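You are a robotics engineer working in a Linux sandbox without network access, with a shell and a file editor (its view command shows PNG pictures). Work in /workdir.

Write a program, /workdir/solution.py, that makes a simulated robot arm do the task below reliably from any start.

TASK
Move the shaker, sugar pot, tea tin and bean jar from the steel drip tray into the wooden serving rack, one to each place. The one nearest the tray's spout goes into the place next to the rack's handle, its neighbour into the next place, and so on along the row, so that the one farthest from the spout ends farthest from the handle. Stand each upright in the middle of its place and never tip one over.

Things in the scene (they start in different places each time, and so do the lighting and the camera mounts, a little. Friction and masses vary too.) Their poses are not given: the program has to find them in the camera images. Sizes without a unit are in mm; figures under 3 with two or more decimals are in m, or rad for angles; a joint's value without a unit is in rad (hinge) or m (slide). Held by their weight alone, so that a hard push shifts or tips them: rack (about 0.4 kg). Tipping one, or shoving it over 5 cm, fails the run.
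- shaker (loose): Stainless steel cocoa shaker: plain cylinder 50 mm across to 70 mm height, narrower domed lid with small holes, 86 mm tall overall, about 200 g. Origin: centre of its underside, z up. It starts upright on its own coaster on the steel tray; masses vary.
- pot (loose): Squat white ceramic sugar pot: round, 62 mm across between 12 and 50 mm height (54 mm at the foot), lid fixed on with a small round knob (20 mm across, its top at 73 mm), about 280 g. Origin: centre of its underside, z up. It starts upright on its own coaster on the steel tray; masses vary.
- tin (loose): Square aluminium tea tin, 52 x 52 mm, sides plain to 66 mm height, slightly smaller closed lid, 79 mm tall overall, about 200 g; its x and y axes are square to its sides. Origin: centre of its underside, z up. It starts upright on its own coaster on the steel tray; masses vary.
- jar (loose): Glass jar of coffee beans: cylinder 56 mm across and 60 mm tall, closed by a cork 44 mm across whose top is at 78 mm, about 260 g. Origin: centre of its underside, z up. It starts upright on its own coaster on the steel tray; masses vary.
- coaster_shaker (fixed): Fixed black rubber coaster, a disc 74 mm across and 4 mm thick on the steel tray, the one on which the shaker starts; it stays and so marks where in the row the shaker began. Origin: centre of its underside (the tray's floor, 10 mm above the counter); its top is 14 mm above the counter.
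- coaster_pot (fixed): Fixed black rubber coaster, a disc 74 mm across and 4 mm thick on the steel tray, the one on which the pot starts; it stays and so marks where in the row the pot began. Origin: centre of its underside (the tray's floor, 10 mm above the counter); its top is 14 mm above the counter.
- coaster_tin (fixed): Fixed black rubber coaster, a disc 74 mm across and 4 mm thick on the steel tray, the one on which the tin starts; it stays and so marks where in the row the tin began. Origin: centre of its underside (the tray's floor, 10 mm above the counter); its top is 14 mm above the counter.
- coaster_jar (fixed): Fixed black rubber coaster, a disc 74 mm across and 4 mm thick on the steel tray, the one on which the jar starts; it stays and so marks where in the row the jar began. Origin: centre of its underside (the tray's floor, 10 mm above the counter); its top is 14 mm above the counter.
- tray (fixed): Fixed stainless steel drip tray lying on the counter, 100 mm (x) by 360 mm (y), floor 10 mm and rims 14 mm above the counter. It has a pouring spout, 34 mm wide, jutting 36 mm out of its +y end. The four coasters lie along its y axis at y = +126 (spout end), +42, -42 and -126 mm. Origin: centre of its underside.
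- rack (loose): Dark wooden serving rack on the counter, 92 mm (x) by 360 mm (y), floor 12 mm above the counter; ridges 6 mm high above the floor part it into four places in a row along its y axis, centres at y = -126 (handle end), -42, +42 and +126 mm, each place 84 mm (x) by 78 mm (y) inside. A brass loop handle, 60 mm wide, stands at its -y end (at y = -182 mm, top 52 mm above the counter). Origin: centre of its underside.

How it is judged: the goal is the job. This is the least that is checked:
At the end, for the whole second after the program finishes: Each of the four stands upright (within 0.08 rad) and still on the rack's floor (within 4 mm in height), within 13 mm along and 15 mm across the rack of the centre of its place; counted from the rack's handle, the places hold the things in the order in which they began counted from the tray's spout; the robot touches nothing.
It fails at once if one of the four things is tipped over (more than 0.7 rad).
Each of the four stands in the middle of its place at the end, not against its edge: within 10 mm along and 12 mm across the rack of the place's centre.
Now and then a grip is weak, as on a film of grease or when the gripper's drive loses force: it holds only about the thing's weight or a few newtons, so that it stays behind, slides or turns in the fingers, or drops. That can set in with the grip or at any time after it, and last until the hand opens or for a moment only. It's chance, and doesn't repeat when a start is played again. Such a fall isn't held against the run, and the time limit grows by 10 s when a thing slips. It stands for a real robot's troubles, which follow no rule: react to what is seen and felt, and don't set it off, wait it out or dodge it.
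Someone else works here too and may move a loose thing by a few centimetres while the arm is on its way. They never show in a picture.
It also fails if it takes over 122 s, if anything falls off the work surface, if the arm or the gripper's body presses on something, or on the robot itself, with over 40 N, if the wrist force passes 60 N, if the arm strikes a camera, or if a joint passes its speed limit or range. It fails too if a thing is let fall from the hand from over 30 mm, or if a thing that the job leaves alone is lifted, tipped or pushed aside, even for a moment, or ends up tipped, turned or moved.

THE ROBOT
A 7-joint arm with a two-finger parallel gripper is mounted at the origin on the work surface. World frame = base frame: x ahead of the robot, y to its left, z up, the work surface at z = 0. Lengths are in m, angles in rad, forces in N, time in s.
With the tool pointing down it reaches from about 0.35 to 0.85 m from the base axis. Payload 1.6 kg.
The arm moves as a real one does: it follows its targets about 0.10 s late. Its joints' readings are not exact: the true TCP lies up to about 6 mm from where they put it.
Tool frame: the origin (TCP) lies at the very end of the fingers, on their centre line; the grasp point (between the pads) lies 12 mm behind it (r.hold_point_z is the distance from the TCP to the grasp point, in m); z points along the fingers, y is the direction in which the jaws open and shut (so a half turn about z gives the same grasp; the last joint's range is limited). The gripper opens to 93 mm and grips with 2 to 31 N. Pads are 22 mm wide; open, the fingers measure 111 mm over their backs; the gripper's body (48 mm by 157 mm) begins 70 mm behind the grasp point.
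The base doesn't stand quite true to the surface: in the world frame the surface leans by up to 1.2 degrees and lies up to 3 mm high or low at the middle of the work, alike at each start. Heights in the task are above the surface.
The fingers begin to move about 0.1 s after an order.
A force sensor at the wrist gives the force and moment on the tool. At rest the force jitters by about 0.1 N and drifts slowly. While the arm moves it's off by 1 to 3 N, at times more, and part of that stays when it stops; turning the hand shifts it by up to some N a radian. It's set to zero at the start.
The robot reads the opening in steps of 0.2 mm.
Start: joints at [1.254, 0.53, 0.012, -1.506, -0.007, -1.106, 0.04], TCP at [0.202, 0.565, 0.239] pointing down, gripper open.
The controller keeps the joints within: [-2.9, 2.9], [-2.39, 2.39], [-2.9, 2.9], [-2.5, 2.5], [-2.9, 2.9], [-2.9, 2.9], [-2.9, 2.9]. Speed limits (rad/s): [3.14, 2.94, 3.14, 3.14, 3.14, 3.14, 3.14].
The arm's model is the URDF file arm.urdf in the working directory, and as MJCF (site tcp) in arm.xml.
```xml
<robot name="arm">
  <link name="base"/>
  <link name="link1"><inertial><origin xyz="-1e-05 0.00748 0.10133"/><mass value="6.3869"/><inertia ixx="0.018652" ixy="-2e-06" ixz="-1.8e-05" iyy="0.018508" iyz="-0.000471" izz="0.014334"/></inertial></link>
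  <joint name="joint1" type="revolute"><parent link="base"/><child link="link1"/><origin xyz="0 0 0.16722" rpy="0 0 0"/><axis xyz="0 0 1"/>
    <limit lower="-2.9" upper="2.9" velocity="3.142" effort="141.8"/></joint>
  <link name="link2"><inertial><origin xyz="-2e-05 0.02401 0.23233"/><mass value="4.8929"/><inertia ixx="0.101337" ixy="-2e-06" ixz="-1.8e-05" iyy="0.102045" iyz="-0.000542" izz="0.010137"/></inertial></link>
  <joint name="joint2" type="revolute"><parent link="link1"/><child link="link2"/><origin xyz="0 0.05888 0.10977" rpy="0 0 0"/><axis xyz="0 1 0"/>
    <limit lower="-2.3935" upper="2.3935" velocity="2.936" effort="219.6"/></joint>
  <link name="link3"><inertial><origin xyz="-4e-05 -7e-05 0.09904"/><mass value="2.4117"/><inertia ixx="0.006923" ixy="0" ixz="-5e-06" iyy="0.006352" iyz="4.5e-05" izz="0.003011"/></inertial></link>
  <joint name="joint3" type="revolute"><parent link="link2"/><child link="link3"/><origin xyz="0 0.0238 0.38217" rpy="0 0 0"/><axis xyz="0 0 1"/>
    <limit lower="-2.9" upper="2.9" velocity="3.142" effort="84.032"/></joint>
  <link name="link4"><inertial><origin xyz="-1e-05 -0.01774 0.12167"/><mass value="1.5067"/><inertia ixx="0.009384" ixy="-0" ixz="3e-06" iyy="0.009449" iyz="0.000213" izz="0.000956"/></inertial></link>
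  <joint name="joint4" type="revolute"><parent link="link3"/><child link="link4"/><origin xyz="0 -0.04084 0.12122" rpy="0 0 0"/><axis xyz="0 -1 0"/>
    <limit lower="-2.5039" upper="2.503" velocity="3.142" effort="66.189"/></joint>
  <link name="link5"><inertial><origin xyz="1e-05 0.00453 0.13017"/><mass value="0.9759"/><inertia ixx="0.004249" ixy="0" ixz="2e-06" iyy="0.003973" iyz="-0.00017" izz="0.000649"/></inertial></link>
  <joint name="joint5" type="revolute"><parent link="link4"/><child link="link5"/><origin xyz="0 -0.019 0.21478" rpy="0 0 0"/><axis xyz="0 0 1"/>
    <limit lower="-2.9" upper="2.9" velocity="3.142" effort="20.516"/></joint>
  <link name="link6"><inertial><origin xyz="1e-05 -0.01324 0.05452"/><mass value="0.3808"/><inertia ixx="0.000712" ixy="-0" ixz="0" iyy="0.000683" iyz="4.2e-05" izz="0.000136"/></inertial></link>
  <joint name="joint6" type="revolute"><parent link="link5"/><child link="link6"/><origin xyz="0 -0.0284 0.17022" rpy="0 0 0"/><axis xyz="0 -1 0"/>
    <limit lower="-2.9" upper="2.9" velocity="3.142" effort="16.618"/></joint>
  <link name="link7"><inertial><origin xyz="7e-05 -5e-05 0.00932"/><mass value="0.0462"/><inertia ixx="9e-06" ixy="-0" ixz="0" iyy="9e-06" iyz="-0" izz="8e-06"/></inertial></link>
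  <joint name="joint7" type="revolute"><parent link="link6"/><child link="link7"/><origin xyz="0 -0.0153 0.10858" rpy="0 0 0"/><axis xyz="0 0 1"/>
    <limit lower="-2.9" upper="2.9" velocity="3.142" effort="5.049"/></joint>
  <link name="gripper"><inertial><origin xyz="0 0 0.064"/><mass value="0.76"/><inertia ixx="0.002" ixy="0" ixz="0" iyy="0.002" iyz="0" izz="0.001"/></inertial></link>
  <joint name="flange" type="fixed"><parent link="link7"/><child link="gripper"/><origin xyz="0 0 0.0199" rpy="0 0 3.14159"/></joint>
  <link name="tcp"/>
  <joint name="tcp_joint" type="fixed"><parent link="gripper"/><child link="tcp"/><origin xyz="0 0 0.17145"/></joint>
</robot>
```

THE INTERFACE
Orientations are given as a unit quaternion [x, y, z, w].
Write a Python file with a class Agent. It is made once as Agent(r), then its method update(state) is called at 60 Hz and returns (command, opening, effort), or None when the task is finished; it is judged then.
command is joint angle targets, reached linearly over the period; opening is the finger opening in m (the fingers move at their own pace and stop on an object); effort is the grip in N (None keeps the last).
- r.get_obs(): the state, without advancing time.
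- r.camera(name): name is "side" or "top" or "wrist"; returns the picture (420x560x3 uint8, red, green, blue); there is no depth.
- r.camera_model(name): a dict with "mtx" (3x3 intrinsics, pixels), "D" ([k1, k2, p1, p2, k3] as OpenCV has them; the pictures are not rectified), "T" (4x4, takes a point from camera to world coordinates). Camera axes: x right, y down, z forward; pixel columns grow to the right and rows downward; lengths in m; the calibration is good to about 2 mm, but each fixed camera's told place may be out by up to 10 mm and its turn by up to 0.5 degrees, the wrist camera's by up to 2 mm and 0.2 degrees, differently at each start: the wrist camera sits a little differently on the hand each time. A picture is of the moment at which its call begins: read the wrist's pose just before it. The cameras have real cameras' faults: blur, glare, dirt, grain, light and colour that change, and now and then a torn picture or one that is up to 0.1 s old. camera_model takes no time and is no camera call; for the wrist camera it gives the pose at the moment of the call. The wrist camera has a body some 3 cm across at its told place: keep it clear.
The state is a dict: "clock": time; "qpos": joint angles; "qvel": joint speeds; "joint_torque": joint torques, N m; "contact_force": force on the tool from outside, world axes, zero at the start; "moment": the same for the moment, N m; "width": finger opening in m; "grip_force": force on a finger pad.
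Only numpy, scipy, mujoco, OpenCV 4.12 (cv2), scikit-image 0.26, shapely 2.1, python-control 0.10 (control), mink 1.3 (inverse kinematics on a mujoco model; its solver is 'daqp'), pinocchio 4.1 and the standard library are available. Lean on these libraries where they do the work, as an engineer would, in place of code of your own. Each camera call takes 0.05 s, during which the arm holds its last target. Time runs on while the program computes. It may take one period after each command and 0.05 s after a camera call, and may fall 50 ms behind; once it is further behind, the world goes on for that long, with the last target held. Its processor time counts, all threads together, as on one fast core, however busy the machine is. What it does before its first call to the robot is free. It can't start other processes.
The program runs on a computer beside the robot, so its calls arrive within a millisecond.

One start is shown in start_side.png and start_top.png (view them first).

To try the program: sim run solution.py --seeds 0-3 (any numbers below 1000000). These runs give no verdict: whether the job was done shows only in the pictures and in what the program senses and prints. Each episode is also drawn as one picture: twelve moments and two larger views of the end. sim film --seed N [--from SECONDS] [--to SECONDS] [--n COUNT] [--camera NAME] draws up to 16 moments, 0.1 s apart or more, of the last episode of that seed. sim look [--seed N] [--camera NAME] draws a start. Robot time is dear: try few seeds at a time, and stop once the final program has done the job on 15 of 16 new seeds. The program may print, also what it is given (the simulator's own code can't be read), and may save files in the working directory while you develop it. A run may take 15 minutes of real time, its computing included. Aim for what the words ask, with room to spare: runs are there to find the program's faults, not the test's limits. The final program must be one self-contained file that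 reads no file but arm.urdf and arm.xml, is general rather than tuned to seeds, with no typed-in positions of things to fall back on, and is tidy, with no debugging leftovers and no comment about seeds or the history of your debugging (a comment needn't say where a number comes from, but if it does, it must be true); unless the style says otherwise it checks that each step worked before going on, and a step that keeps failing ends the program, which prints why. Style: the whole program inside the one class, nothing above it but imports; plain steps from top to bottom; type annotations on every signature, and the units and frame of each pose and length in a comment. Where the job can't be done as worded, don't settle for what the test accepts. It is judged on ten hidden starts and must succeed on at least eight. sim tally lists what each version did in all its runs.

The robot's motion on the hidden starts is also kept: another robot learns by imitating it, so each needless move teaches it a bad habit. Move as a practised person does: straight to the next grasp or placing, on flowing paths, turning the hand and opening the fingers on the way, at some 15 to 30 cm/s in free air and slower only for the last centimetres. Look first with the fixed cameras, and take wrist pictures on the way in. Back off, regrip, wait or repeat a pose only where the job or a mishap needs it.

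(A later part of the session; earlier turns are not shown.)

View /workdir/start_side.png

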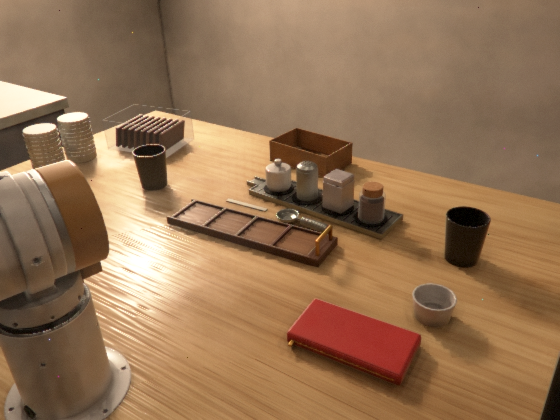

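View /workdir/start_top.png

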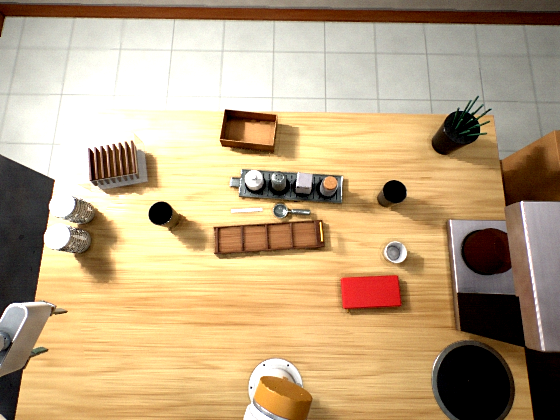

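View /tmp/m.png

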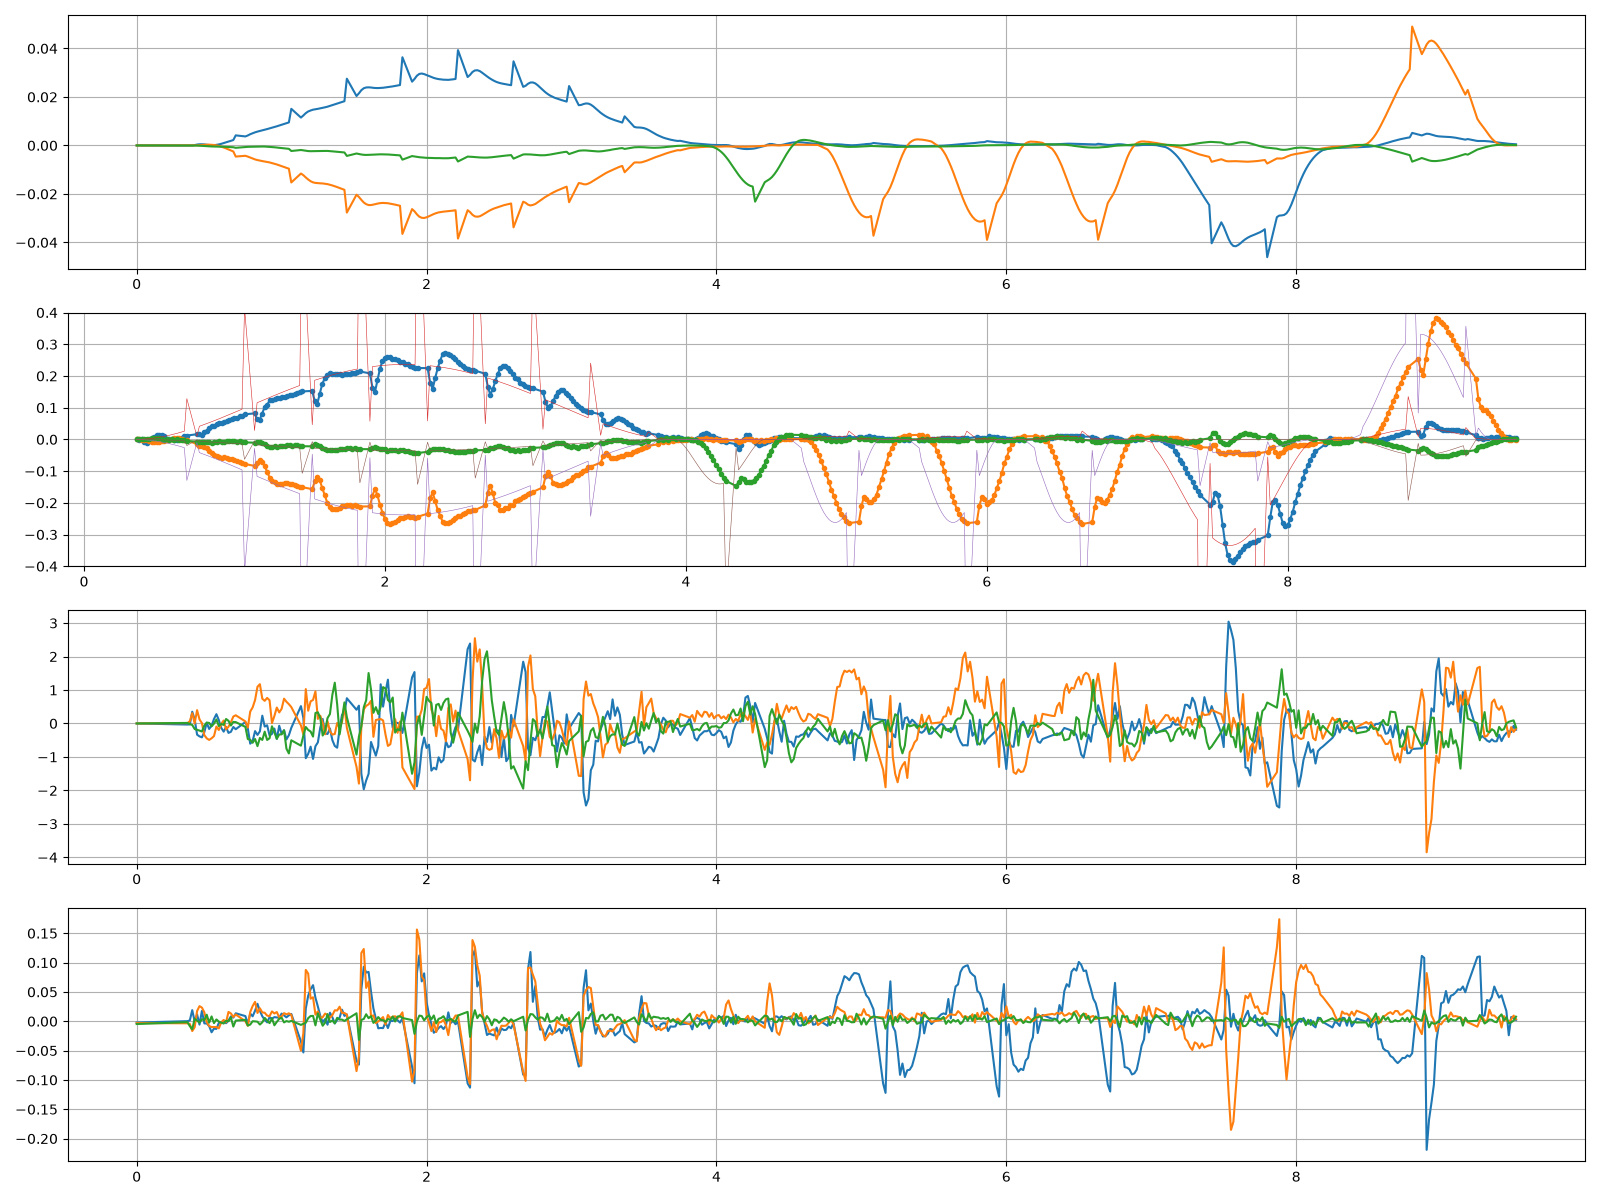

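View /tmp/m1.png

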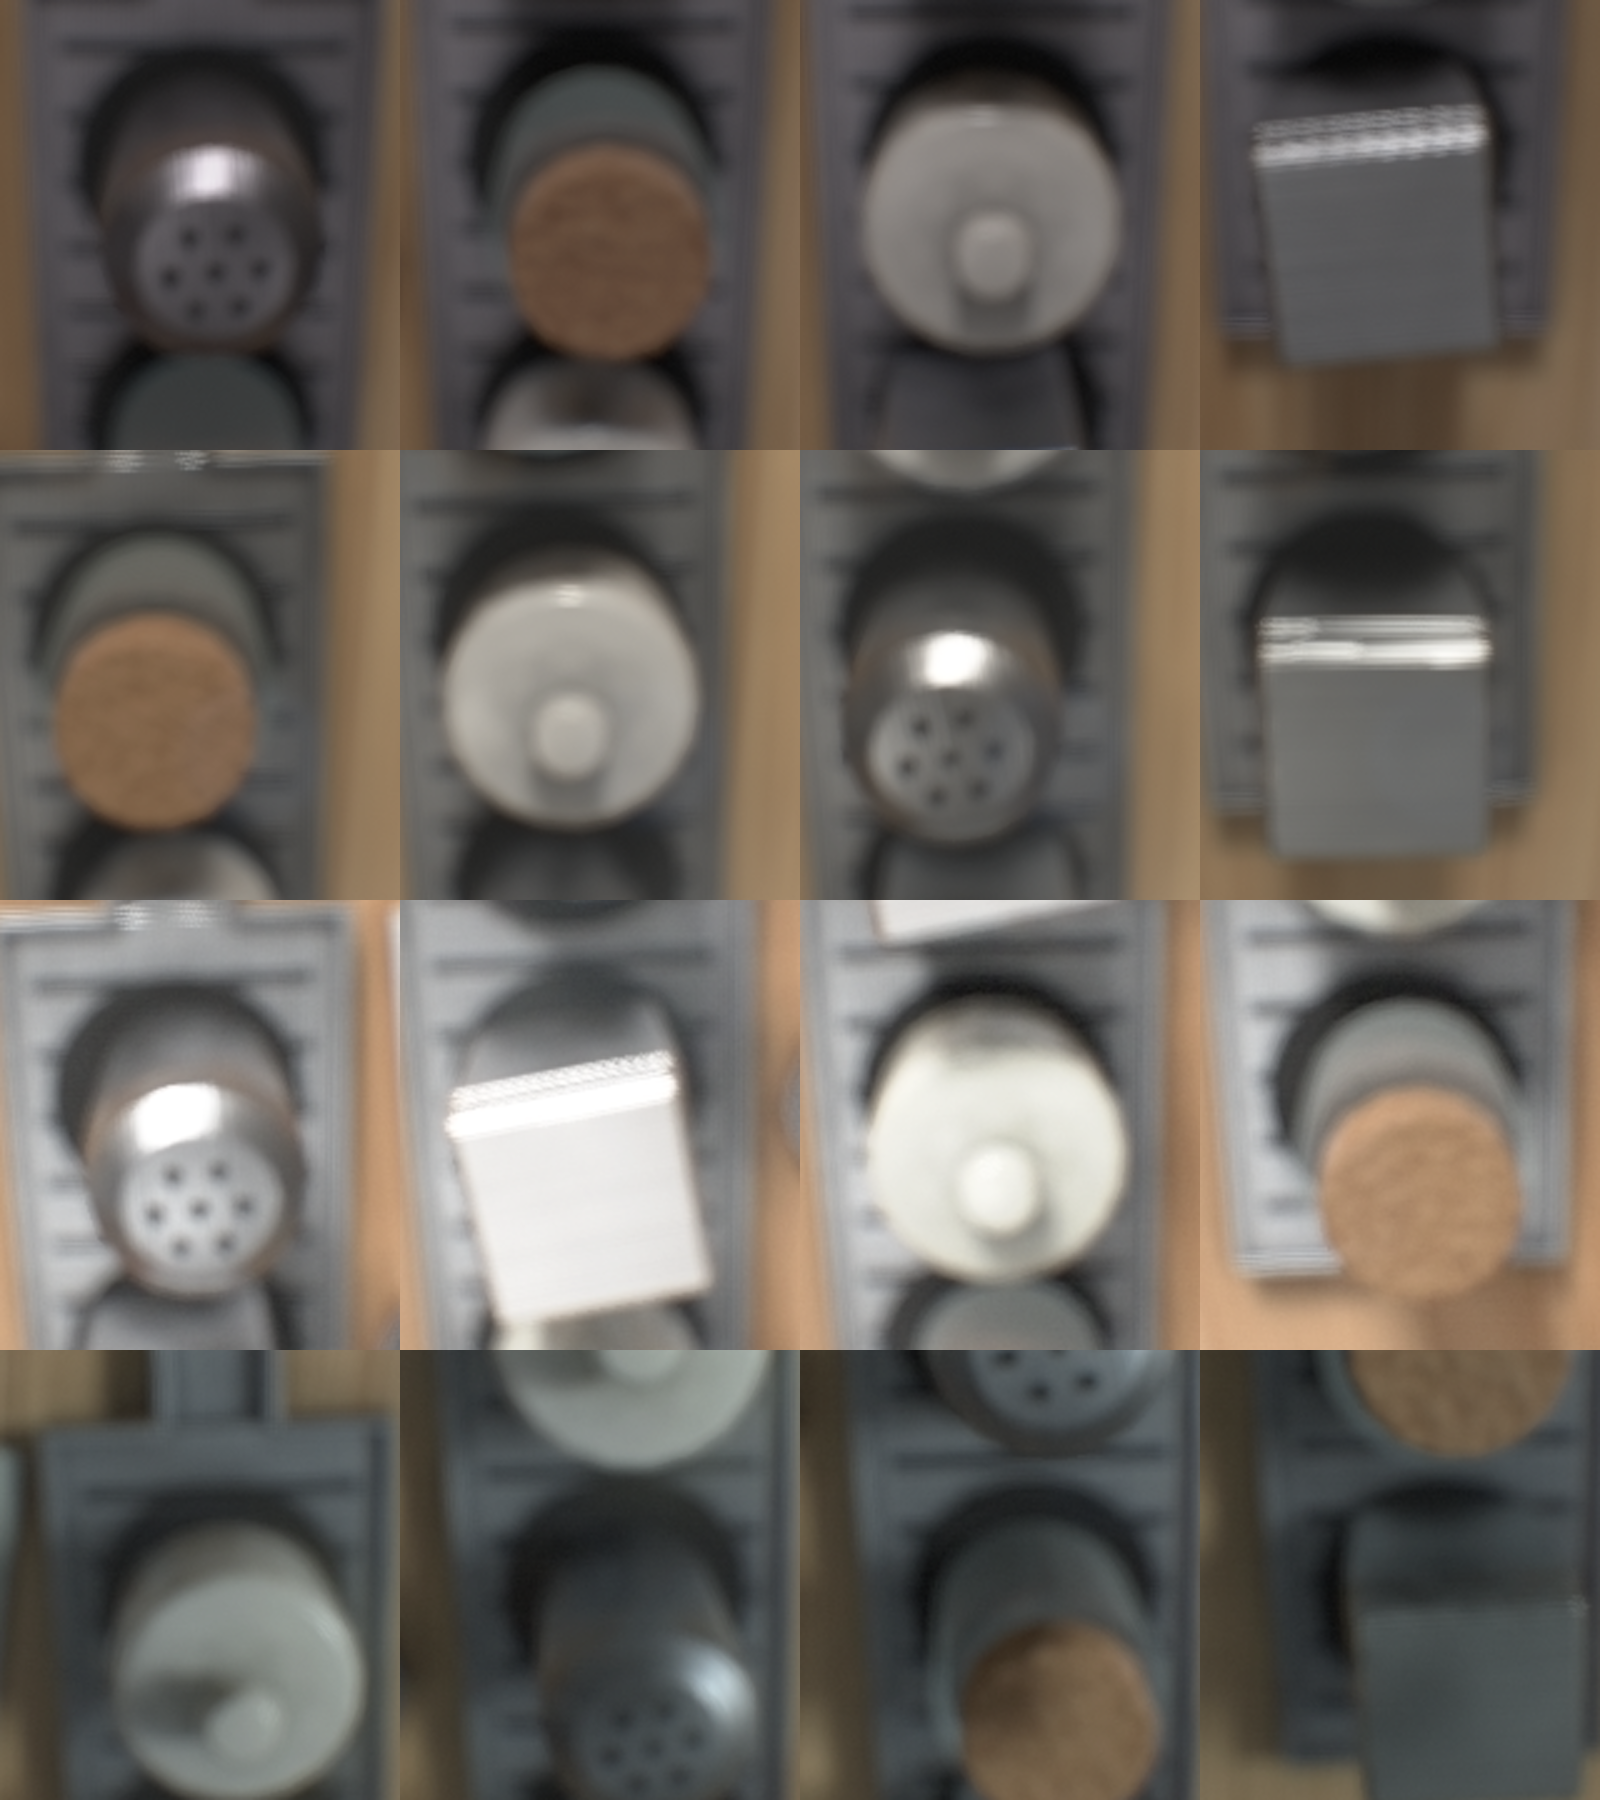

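```bash
cd /workdir; cat > dev/vis.py <<'E'
import numpy as np, cv2
cv2.setNumThreads(1)
class V:
    PROFILE={'shaker':((.025,0),(.025,.070),(.023,.078),(.016,.086)),
             'pot':((.027,0),(.031,.012),(.031,.050),(.027,.058),(.010,.073)),
             'tin':((.026,0),(.026,.066),(.0245,.079)),
             'jar':((.028,0),(.028,.060),(.022,.078))}
    maps={}
    def prepare(s,name,img,cm,tcp=None,width=.093):
        if name not in s.maps: s.maps[name]=cv2.initUndistortRectifyMap(cm['mtx'],cm['D'],None,cm['mtx'],(560,420),cv2.CV_16SC2)
        im=cv2.remap(img,*s.maps[name],cv2.INTER_LINEAR,borderMode=cv2.BORDER_REPLICATE)
        L=cv2.GaussianBlur(cv2.LUT(im,np.log(np.arange(256,dtype='f4')+25)),(0,0),1.2 if name=='wrist' else .8)
        gx=cv2.Sobel(L,-1,1,0,scale=1/8);gy=cv2.Sobel(L,-1,0,1,scale=1/8)
        m=np.full((1,3),1/3,'f4')
        xx,yy,xy=(cv2.transform(a,m) for a in(gx*gx,gy*gy,gx*gy))
        eps=.012 if name=='wrist' else .04
        e=xx+yy+eps**2
        pic=dict(image=im,eye=cm['T'][:3,3],P=(cm['mtx']@np.linalg.inv(cm['T'])[:3]),log=L,field=cv2.merge([(xx-yy)/e,2*xy/e]),grad=(gx,gy))
        free=np.zeros((420,560),'u1');free[4:-4,4:-4]=1
        pic['free']=free
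        if tcp is not None:
            def box(x,y,z):
                c=np.array([(a,b,d) for a in x for b in y for d in z]);return c@tcp[:3,:3].T+tcp[:3,3]
            for sg in(-1,1):
                s.hide(pic,free,np.vstack([box((-.012,.012),(sg*(width/2-.002),sg*(width/2+.008)),(.002,)),box((-.013,.013),(sg*(width/2-.001),sg*(width/2+.014)),(-.06,))]))
                s.hide(pic,free,box((-.0,.018),(sg*(width/2),sg*.09),(-.055,-.075)))
            s.hide(pic,free,box((.0,.026),(-.08,.08),(-.08,)))
        return pic
    def hide(s,pic,free,pts):
        cv2.fillConvexPoly(free,cv2.convexHull(s.project(pic,pts).clip(-3000,3000).astype('i4')),0)
    def project(s,pic,pts):
        h=pts@pic['P'][:,:3].T+pic['P'][:,3]
        return h[...,:2]/np.maximum(h[...,2:],.01)
    def rot(s,a): return np.array([[np.cos(a),-np.sin(a),0],[np.sin(a),np.cos(a),0],[0,0,1]])
    def world(s,pose,p): return np.asarray(p)@s.rot(pose[3]).T+pose[:3]
    def ring(s,r,z,n,c=(0,0)):
        a=np.arange(n)*2*np.pi/n
        return np.c_[c[0]+r*np.cos(a),c[1]+r*np.sin(a),np.full(n,z)],np.c_[-np.sin(a),np.cos(a),np.zeros(n)]
    def line(s,a,b,n):
        a,b=np.array(a,float),np.array(b,float)
        return a+np.outer((np.arange(n)+.5)/n,b-a),np.tile((b-a)/np.linalg.norm(b-a),(n,1))
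    def solid(s,kind):
        if kind=='tin': return np.array([(x*r,y*r,z) for r,z in s.PROFILE[kind] for x in(-1,1) for y in(-1,1)])
        return np.vstack([s.ring(r,z,24)[0] for r,z in s.PROFILE[kind]])
    def edges(s,kind,eye):
        E=[]
        def arc(r,z,n,side,lim=0.):
            p,t=s.ring(r,z,n);k=side*(p[:,:2]@eye[:2]/r-r)>lim*np.linalg.norm(eye[:2]);E.append((p[k],t[k]))
        def walls(r,z0,z1,n):
            d=np.linalg.norm(eye[:2])
            if d>1.5*r:
                for sg in(-1,1):
                    a=np.arctan2(eye[1],eye[0])+sg*np.arccos(r/d);x,y=r*np.cos(a),r*np.sin(a)
                    E.append(s.line((x,y,z0),(x,y,z1),n))
        if kind=='rack':
            for sg in(-1,1):
                z=0 if sg*eye[0]>.046 else .018
                E.append(s.line((sg*.046,-.175,z),(sg*.046,.175,z),20))
                for y in(-.126,-.042,.042,.126):
                    z=.012 if sg*eye[0]<.042 else .018
                    E.append(s.line((sg*.042,y-.035,z),(sg*.042,y+.035,z),5))
                    w=y+sg*.039;z=.012 if sg*(eye[1]-w)<0 else .018
                    E.append(s.line((-.038,w,z),(.038,w,z),10))
        elif kind=='tray':
            for sg in(-1,1):
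                z=0 if sg*eye[0]>.05 else .014
                E.append(s.line((sg*.05,-.178,z),(sg*.05,.178,z),30))
                z=0 if sg*eye[1]>.18 else .014
                E.append(s.line((-.048,sg*.18,z),(.048,sg*.18,z),12))
            for y in(-.126,-.042,.042,.126):E.append(s.ring(.037,.014,20,(0,y)))
        elif kind=='jar':
            arc(.022,.078,48,-1);arc(.022,.068,48,1);arc(.028,0,32,1,.2);walls(.028,.005,.055,5)
        elif kind=='pot':
            arc(.031,.050,56,-1);arc(.031,.012,32,1);walls(.031,.012,.05,5);E.append(s.ring(.010,.070,16))
        elif kind=='shaker':
            E.append(s.ring(.016,.086,24));arc(.025,.070,40,-1);walls(.025,.01,.07,6)
            for c in np.vstack([s.ring(.0095,0,6)[0],np.zeros(3)]):E.append(s.ring(.0018,.086,6,c))
        elif kind=='tin':
            for k in range(4):
                R=s.rot(k*np.pi/2)
                E.append(s.line(R@(.0245,-.022,.079),R@(.0245,.022,.079),14))
                e=R.T@eye
                if (e[0]>.026)!=(e[1]>.026):E.append(s.line(R@(.026,.026,.01),R@(.026,.026,.066),6))
        return np.vstack([e[0] for e in E]),np.vstack([e[1] for e in E])
    def view(s,pic,kind,pose,free):
        p,t=s.edges(kind,(pic['eye']-pose[:3])@s.rot(pose[3]))
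        w=s.world(pose,p);uv=s.project(pic,w);d=s.project(pic,s.world(pose,p+1e-4*t))-uv
        n=np.c_[d[:,1],-d[:,0]]/np.maximum(np.linalg.norm(d,axis=1),1e-9)[:,None]
        return w,uv,n
    def sample(s,im,uv,interp=cv2.INTER_LINEAR):
        return cv2.remap(im,uv.astype('f4'),None,interp)
    def match(s,pic,kind,pose,free,field,shifts):
        w,uv,n=s.view(pic,kind,pose,free)
        h=(w@pic['P'][:,:3].T+pic['P'][:,3]).astype('f4');b=(shifts@pic['P'][:,:2].T).astype('f4')
        z=np.maximum(b[:,2:]+h[:,2],.01)
        f=cv2.remap(field,(b[:,:1]+h[:,0])/z,(b[:,1:2]+h[:,1])/z,cv2.INTER_NEAREST)
        a=(f[...,0]@(n[:,0]**2-n[:,1]**2).astype('f4')+f[...,1]@(2*n[:,0]*n[:,1]).astype('f4'))
        return a/np.maximum(f[...,2].sum(1),(.25 if kind in('rack','tray') else .7)*len(w))
    def fit(s,pic,kind,guess,reach,turn,dz,others=()):
        free=pic['free'].copy()
        for pts in others:s.hide(pic,free,pts)
        field=cv2.merge([pic['field'],np.ones(free.shape,'f4')]);field=cv2.bitwise_and(field,field,mask=free)
        g=np.arange(-round(reach/.002),round(reach/.002)+1)*.002
        shifts=np.stack(np.meshgrid(g,g),-1).reshape(-1,2);shifts=shifts[np.hypot(*shifts.T)<=reach+1e-6]
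        step=.02 if kind in('rack','tray') else .13
        best=-9
        for a in np.arange(-round(turn/step),round(turn/step)+1)*step:
            sc=s.match(pic,kind,guess+(0,0,0,a),free,field,shifts);i=sc.argmax()
            if sc[i]>best:best=sc[i];pose=guess+(*shifts[i],0,a)
        prior=np.diag(1/np.array([.02,.02,dz,.3 if turn else 1e-4])**2)
        anchor=pose.copy()
        for rad in(4,3,3,2,2):
            w,uv,n=s.view(pic,kind,pose,free)
            k=s.sample(free,uv[None],cv2.INTER_NEAREST)[0]>0
            if k.sum()<12:return pose,0.,np.ones(4)
            w,uv,n=w[k],uv[k],n[k]
            o=np.arange(-rad,rad+.1,.5);at=uv[:,None]+o[None,:,None]*n[:,None]
            g=np.linalg.norm(s.sample(pic['grad'][0],at)*n[:,None,:1]+s.sample(pic['grad'][1],at)*n[:,None,1:],axis=2)
            i=g.argmax(1);top=g.max(1);res=o[i]
            wt=top**2/(top**2+.03**2)*((i>0)&(i<len(o)-1))/(1+(res/(rad/2))**2)
            mv=[np.eye(3)[j]+0*w for j in range(3)]+[np.cross((0,0,1),w-pose[:3])]
            J=np.stack([((s.project(pic,w+1e-4*m)-uv)*n).sum(1)/1e-4 for m in mv],1)
            H=J.T@(wt[:,None]*J)/9+prior
            pose=pose+np.linalg.solve(H,J.T@(wt*res)/9+prior@(anchor-pose))
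        return pose,float(s.match(pic,kind,pose,free,field,np.zeros((1,2)))[0]),np.sqrt(np.diag(np.linalg.inv(H)))
E
cat > dev/t1.py <<'E'
import sys;sys.path.insert(0,'dev')
from vis import *
import pickle,glob,mujoco,time
np.set_printoptions(precision=1,suppress=True,linewidth=200)
m=mujoco.MjModel.from_xml_path('arm.xml');d=mujoco.MjData(m)
def fk(q):
    d.qpos[:]=q;mujoco.mj_kinematics(m,d);T=np.eye(4);T[:3,:3]=d.site_xmat[0].reshape(3,3);T[:3,3]=d.site_xpos[0];return T
v=V();rows=[]
def draw(pic,im,kind,pose,col):
    w,uv,n=v.view(pic,kind,pose,None)
    for p in uv.clip(-999,999):cv2.circle(im,(int(p[0]*16),int(p[1]*16)),12,col,-1,cv2.LINE_AA,4)
for f in sorted(glob.glob('data/p1_*')):
    D=pickle.load(open(f,'rb'));b=D['best'];print(f)
    G={k:np.array([b[k][1],b[k][2],0,b[k][3]]) for k in b}
    for n,tag,cm,img,o in D['pics'][:2]:
        pic=v.prepare(n,img,cm)
        for k in G:
            p,sc,sd=v.fit(pic,k,G[k],.03,.06,1e-4);print(n,k,p*1000,round(sc,2),sd*1000)
            if n=='top':G[k]=p
    row=[]
    for j,(n,tag,cm,img,o) in enumerate([p for p in D['pics'] if p[0]=='wrist' and p[1]!='mv']):
        t=time.time();pic=v.prepare(n,img,cm,fk(o['qpos']),o['width']);t1=time.time()
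        k=tag[:4];p,sc,sd=v.fit(pic,k,G[k],.04,.1,.01);print(tag,p*1000,round(sc,2),sd*1000,round(t1-t,3),round(time.time()-t1,3))
        im=pic['image'].copy();im[pic['free']==0]//=2;draw(pic,im,k,p,(0,255,0))
        if k=='tray':
            R={}
            for kind in v.PROFILE:
                R[kind]=v.fit(pic,kind,np.r_[v.world(p,(0,float(tag[4:]),.014)),p[3]],.04,{'tin':.8,'shaker':.5}.get(kind,0),.01)
            kind=max(R,key=lambda k:R[k][1]);print('     ',kind,(R[kind][0][:3]-p[:3])@v.rot(p[3])*1000,{k:round(r[1],2) for k,r in R.items()})
            draw(pic,im,kind,R[kind][0],(255,0,0))
        row.append(im)
    rows.append(row)
for j in range(3):cv2.imwrite(f'/tmp/m{j}.png',np.vstack([np.hstack(r[i:i+3]) for r in rows[2*j:2*j+2] for i in(0,3)])[...,::-1])
E
python dev/t1.py
```

View /tmp/m1.png

```text
data/p1_29627.pkl
top rack [ 465.4  -37.9    0.  -101.7] 0.7 [ 1.6  1.7  0.1 15.7]
top tray [657.3 -15.    0.   27.7] 0.62 [ 1.4  1.8  0.1 13.8]
side rack [462.2 -34.5  -0.  -86.5] 0.82 [ 1.3  1.3  0.1 13.6]
side tray [652.4 -12.2  -0.   40.7] 0.33 [ 1.8  1.8  0.1 16.5]
tray0.126 [654.2 -17.3  -3.1  37.7] 0.67 [ 1.1  0.8  2.6 10.1] 0.008 0.029
      shaker [  1.9 132.1  11.7] {'shaker': 0.74, 'pot': 0.51, 'tin': 0.46, 'jar': 0.64}
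tray0.042 [652.3 -10.4  -3.8  32.4] 0.55 [0.5 0.9 2.5 6.3] 0.007 0.03
      jar [ 2.6 39.9 17.7] {'shaker': 0.27, 'pot': 0.37, 'tin': 0.38, 'jar': 0.79}
tray-0.042 [650.5 -13.   -0.2  36.3] 0.58 [0.5 0.7 1.9 6.6] 0.006 0.029
      pot [  0.6 -43.6  13.2] {'shaker': 0.35, 'pot': 0.82, 'tin': 0.55, 'jar': 0.55}
tray-0.126 [650.3 -12.2   2.5  29.9] 0.62 [ 1.   0.7  2.  10.1] 0.008 0.029
      tin [   1.2 -122.3   11.4] {'shaker': 0.1, 'pot': 0.33, 'tin': 0.54, 'jar': 0.34}
rack-0.126 [447.9 -18.5   8.3 -97.9] 0.81 [ 1.   0.5  2.5 10. ] 0.007 0.03
rack0.042 [449.5 -19.    5.6 -98.1] 0.85 [0.5 0.5 1.7 5.7] 0.007 0.029
data/p1_44688.pkl
top rack [ 475.2   36.8    0.  -141.6] 0.75 [ 1.6  1.5  0.1 15.7]
top tray [654.  -14.7  -0.  -72.1] 0.61 [ 1.6  1.8  0.1 14.8]
side rack [ 477.9   42.5    0.  -131.2] 0.82 [ 1.3  1.3  0.1 12.6]
side tray [656.9  -9.9   0.  -57.2] 0.48 [ 1.6  1.5  0.1 14.1]
tray0.126 [651.6 -36.5  -3.1 -56.4] 0.5 [ 1.3  1.1  3.1 12.9] 0.006 0.027
      tin [ -0.  145.8  13.5] {'shaker': 0.23, 'pot': 0.42, 'tin': 0.77, 'jar': 0.44}
tray0.042 [650.8 -35.   -3.9 -53.3] 0.54 [0.6 0.8 2.1 6.4] 0.006 0.028
      jar [-0.9 64.2 16.2] {'shaker': 0.31, 'pot': 0.52, 'tin': 0.59, 'jar': 0.81}
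tray-0.042 [651.1 -16.6  -0.7 -67.1] 0.58 [0.6 0.7 2.5 7.9] 0.006 0.029
      pot [  3.1 -44.1  14.9] {'shaker': 0.39, 'pot': 0.78, 'tin': 0.51, 'jar': 0.58}
tray-0.126 [ 656.4  -17.7    1.5 -107.4] 0.61 [ 1.3  0.6  2.2 14.1] 0.007 0.027
      shaker [  -1.1 -120.7   11.3] {'shaker': 0.73, 'pot': 0.49, 'tin': 0.43, 'jar': 0.65}
rack-0.126 [ 468.7   37.2   -0.9 -129.8] 0.77 [0.9 0.5 1.7 8.3] 0.006 0.029
rack0.042 [ 470.7   31.2   -0.5 -129.6] 0.79 [0.6 0.4 1.4 5.7] 0.005 0.033
data/p1_51662.pkl
top rack [481.4  57.4   0.  124. ] 0.76 [ 1.6  1.6  0.1 16. ]
top tray [672.6 -54.9   0.   57. ] 0.56 [ 1.4  1.9  0.1 13.7]
side rack [482.3  66.2  -0.  136.8] 0.81 [ 1.3  1.1  0.1 13.2]
side tray [675.6 -41.8   0.   67.8] 0.37 [ 1.6  1.7  0.1 15.9]
tray0.126 [661.8 -80.3  -1.2  65.7] 0.58 [ 1.7  1.3  3.5 14.5] 0.006 0.03
      jar [  2.4 149.4  11.9] {'shaker': 0.26, 'pot': 0.4, 'tin': 0.53, 'jar': 0.83}
tray0.042 [659.2 -64.1  -1.2  58.1] 0.56 [0.6 0.6 1.9 5.7] 0.007 0.03
      pot [ 4.7 42.4 13.3] {'shaker': 0.4, 'pot': 0.82, 'tin': 0.5, 'jar': 0.55}
tray-0.042 [658.9 -62.    2.1  45.7] 0.62 [0.6 0.9 2.2 9.1] 0.006 0.029
      shaker [ -0.3 -39.   10.5] {'shaker': 0.67, 'pot': 0.42, 'tin': 0.49, 'jar': 0.65}
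tray-0.126 [657.8 -60.1   0.8  59.7] 0.57 [ 1.1  0.7  2.5 11.2] 0.006 0.03
      tin [   1.3 -126.7   13.5] {'shaker': 0.1, 'pot': 0.34, 'tin': 0.6, 'jar': 0.31}
rack-0.126 [482.5  36.8  -2.3 134.8] 0.77 [0.9 0.4 2.3 9.3] 0.006 0.03
rack0.042 [484.4  36.6  -2.2 132.2] 0.76 [0.8 0.5 1.5 7.3] 0.005 0.029
data/p1_54000.pkl
top rack [673.6  50.2   0.   67.7] 0.64 [ 1.8  1.7  0.1 17. ]
top tray [ 479.1  -26.6    0.  -144.4] 0.61 [ 1.3  1.7  0.1 12.4]
side rack [648.3  38.8  -0.   70.3] 0.75 [ 2.1  1.6  0.1 20.7]
side tray [ 463.   -34.5   -0.  -144.2] 0.33 [ 1.3  1.6  0.1 12.5]
tray0.126 [ 470.3  -32.5   -0.8 -150.5] 0.55 [ 1.4  0.9  3.  13.6] 0.005 0.029
      shaker [  4.5 127.8   9.5] {'shaker': 0.75, 'pot': 0.46, 'tin': 0.44, 'jar': 0.62}
tray0.042 [ 470.8  -30.9    0.7 -135.6] 0.52 [0.6 0.8 2.2 6.7] 0.005 0.028
      tin [-0.9 42.5 17.6] {'shaker': 0.22, 'pot': 0.29, 'tin': 0.55, 'jar': 0.37}
tray-0.042 [ 468.8  -33.5    2.6 -135.3] 0.59 [0.5 0.7 1.9 6.2] 0.005 0.027
      pot [  1.3 -39.   13.7] {'shaker': 0.3, 'pot': 0.73, 'tin': 0.47, 'jar': 0.58}
tray-0.126 [ 470.1  -30.5    1.3 -150.4] 0.64 [ 1.3  0.8  2.6 12.3] 0.005 0.027
      jar [   3.6 -126.1   12.3] {'shaker': 0.24, 'pot': 0.36, 'tin': 0.38, 'jar': 0.75}
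rack-0.126 [662.5  38.8  -2.6  77. ] 0.82 [0.7 0.4 1.8 7.5] 0.005 0.028
rack0.042 [665.   39.4  -3.   75. ] 0.84 [0.5 0.4 1.1 5.3] 0.006 0.027
data/p1_56639.pkl
top rack [ 655.3  -14.     0.  -106.1] 0.78 [ 1.7  1.6  0.1 16.6]
top tray [ 470.3    2.2    0.  -132.8] 0.73 [ 1.3  1.6  0.1 12.8]
side rack [649.3 -21.6  -0.  -89.3] 0.81 [ 1.7  1.4  0.1 16.1]
side tray [ 469.7   -2.6   -0.  -128.2] 0.39 [ 1.2  1.5  0.1 10.8]
tray0.126 [ 475.    -1.3    0.6 -127.9] 0.57 [ 1.3  0.9  2.7 12.7] 0.005 0.026
      jar [  0.6 124.6  11.4] {'shaker': 0.27, 'pot': 0.4, 'tin': 0.42, 'jar': 0.79}
tray0.042 [ 474.1   -1.9   -0.5 -124.3] 0.51 [0.6 0.8 2.2 6.3] 0.006 0.028
      tin [ 0.8 48.3 14.6] {'shaker': 0.19, 'pot': 0.34, 'tin': 0.61, 'jar': 0.36}
tray-0.042 [ 473.4   -2.2    1.9 -113.8] 0.61 [0.5 0.8 2.  6.7] 0.006 0.029
      pot [  0.4 -39.4   9.9] {'shaker': 0.4, 'pot': 0.81, 'tin': 0.5, 'jar': 0.63}
tray-0.126 [ 471.2   -1.3    2.3 -112.5] 0.66 [ 1.   0.9  2.1 10.4] 0.007 0.028
      jar [   3.  -118.4    8.7] {'shaker': 0.71, 'pot': 0.52, 'tin': 0.57, 'jar': 0.71}
rack-0.126 [660.2 -25.    2.3 -97.8] 0.79 [ 1.2  0.4  2.1 11.2] 0.006 0.029
rack0.042 [656.8 -24.5   0.7 -91.3] 0.81 [0.9 0.5 1.6 8.3] 0.005 0.029
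data/p1_93690.pkl
top rack [464.3  70.8   0.  -26.8] 0.7 [ 1.5  1.6  0.1 14.4]
top tray [652.9   4.1  -0.  112.3] 0.52 [ 1.6  1.6  0.1 16.2]
side rack [462.1  40.1  -0.  -18. ] 0.74 [ 1.5  1.4  0.1 14.8]
side tray [646.1 -22.7  -0.  145.5] 0.5 [ 1.6  1.5  0.1 16.1]
tray0.126 [657.5 -36.1  -3.2 144.6] 0.56 [ 1.9  1.4  3.  15.7] 0.006 0.028
      pot [  3.7 142.9  15.6] {'shaker': 0.37, 'pot': 0.77, 'tin': 0.5, 'jar': 0.53}
tray0.042 [653.1 -15.9  -3.6 140.5] 0.59 [0.6 0.9 2.3 7.2] 0.005 0.029
      shaker [ 3.6 39.8 12.4] {'shaker': 0.55, 'pot': 0.43, 'tin': 0.42, 'jar': 0.38}
tray-0.042 [653.1 -13.2   1.1 144.8] 0.6 [0.6 0.8 2.7 7.8] 0.006 0.031
      jar [  1.2 -43.6  14.9] {'shaker': 0.34, 'pot': 0.43, 'tin': 0.47, 'jar': 0.77}
tray-0.126 [651.3 -12.6   0.3 139.9] 0.57 [0.7 0.8 2.2 8.4] 0.007 0.027
      tin [   3.  -123.7   10.6] {'shaker': 0.17, 'pot': 0.34, 'tin': 0.69, 'jar': 0.31}
rack-0.126 [461.3  52.    1.2 -20.9] 0.69 [0.9 0.5 1.6 9.9] 0.004 0.024
rack0.042 [471.4  47.9  -5.6 -15.7] 0.67 [0.8 0.5 1.3 8.9] 0.004 0.025
```

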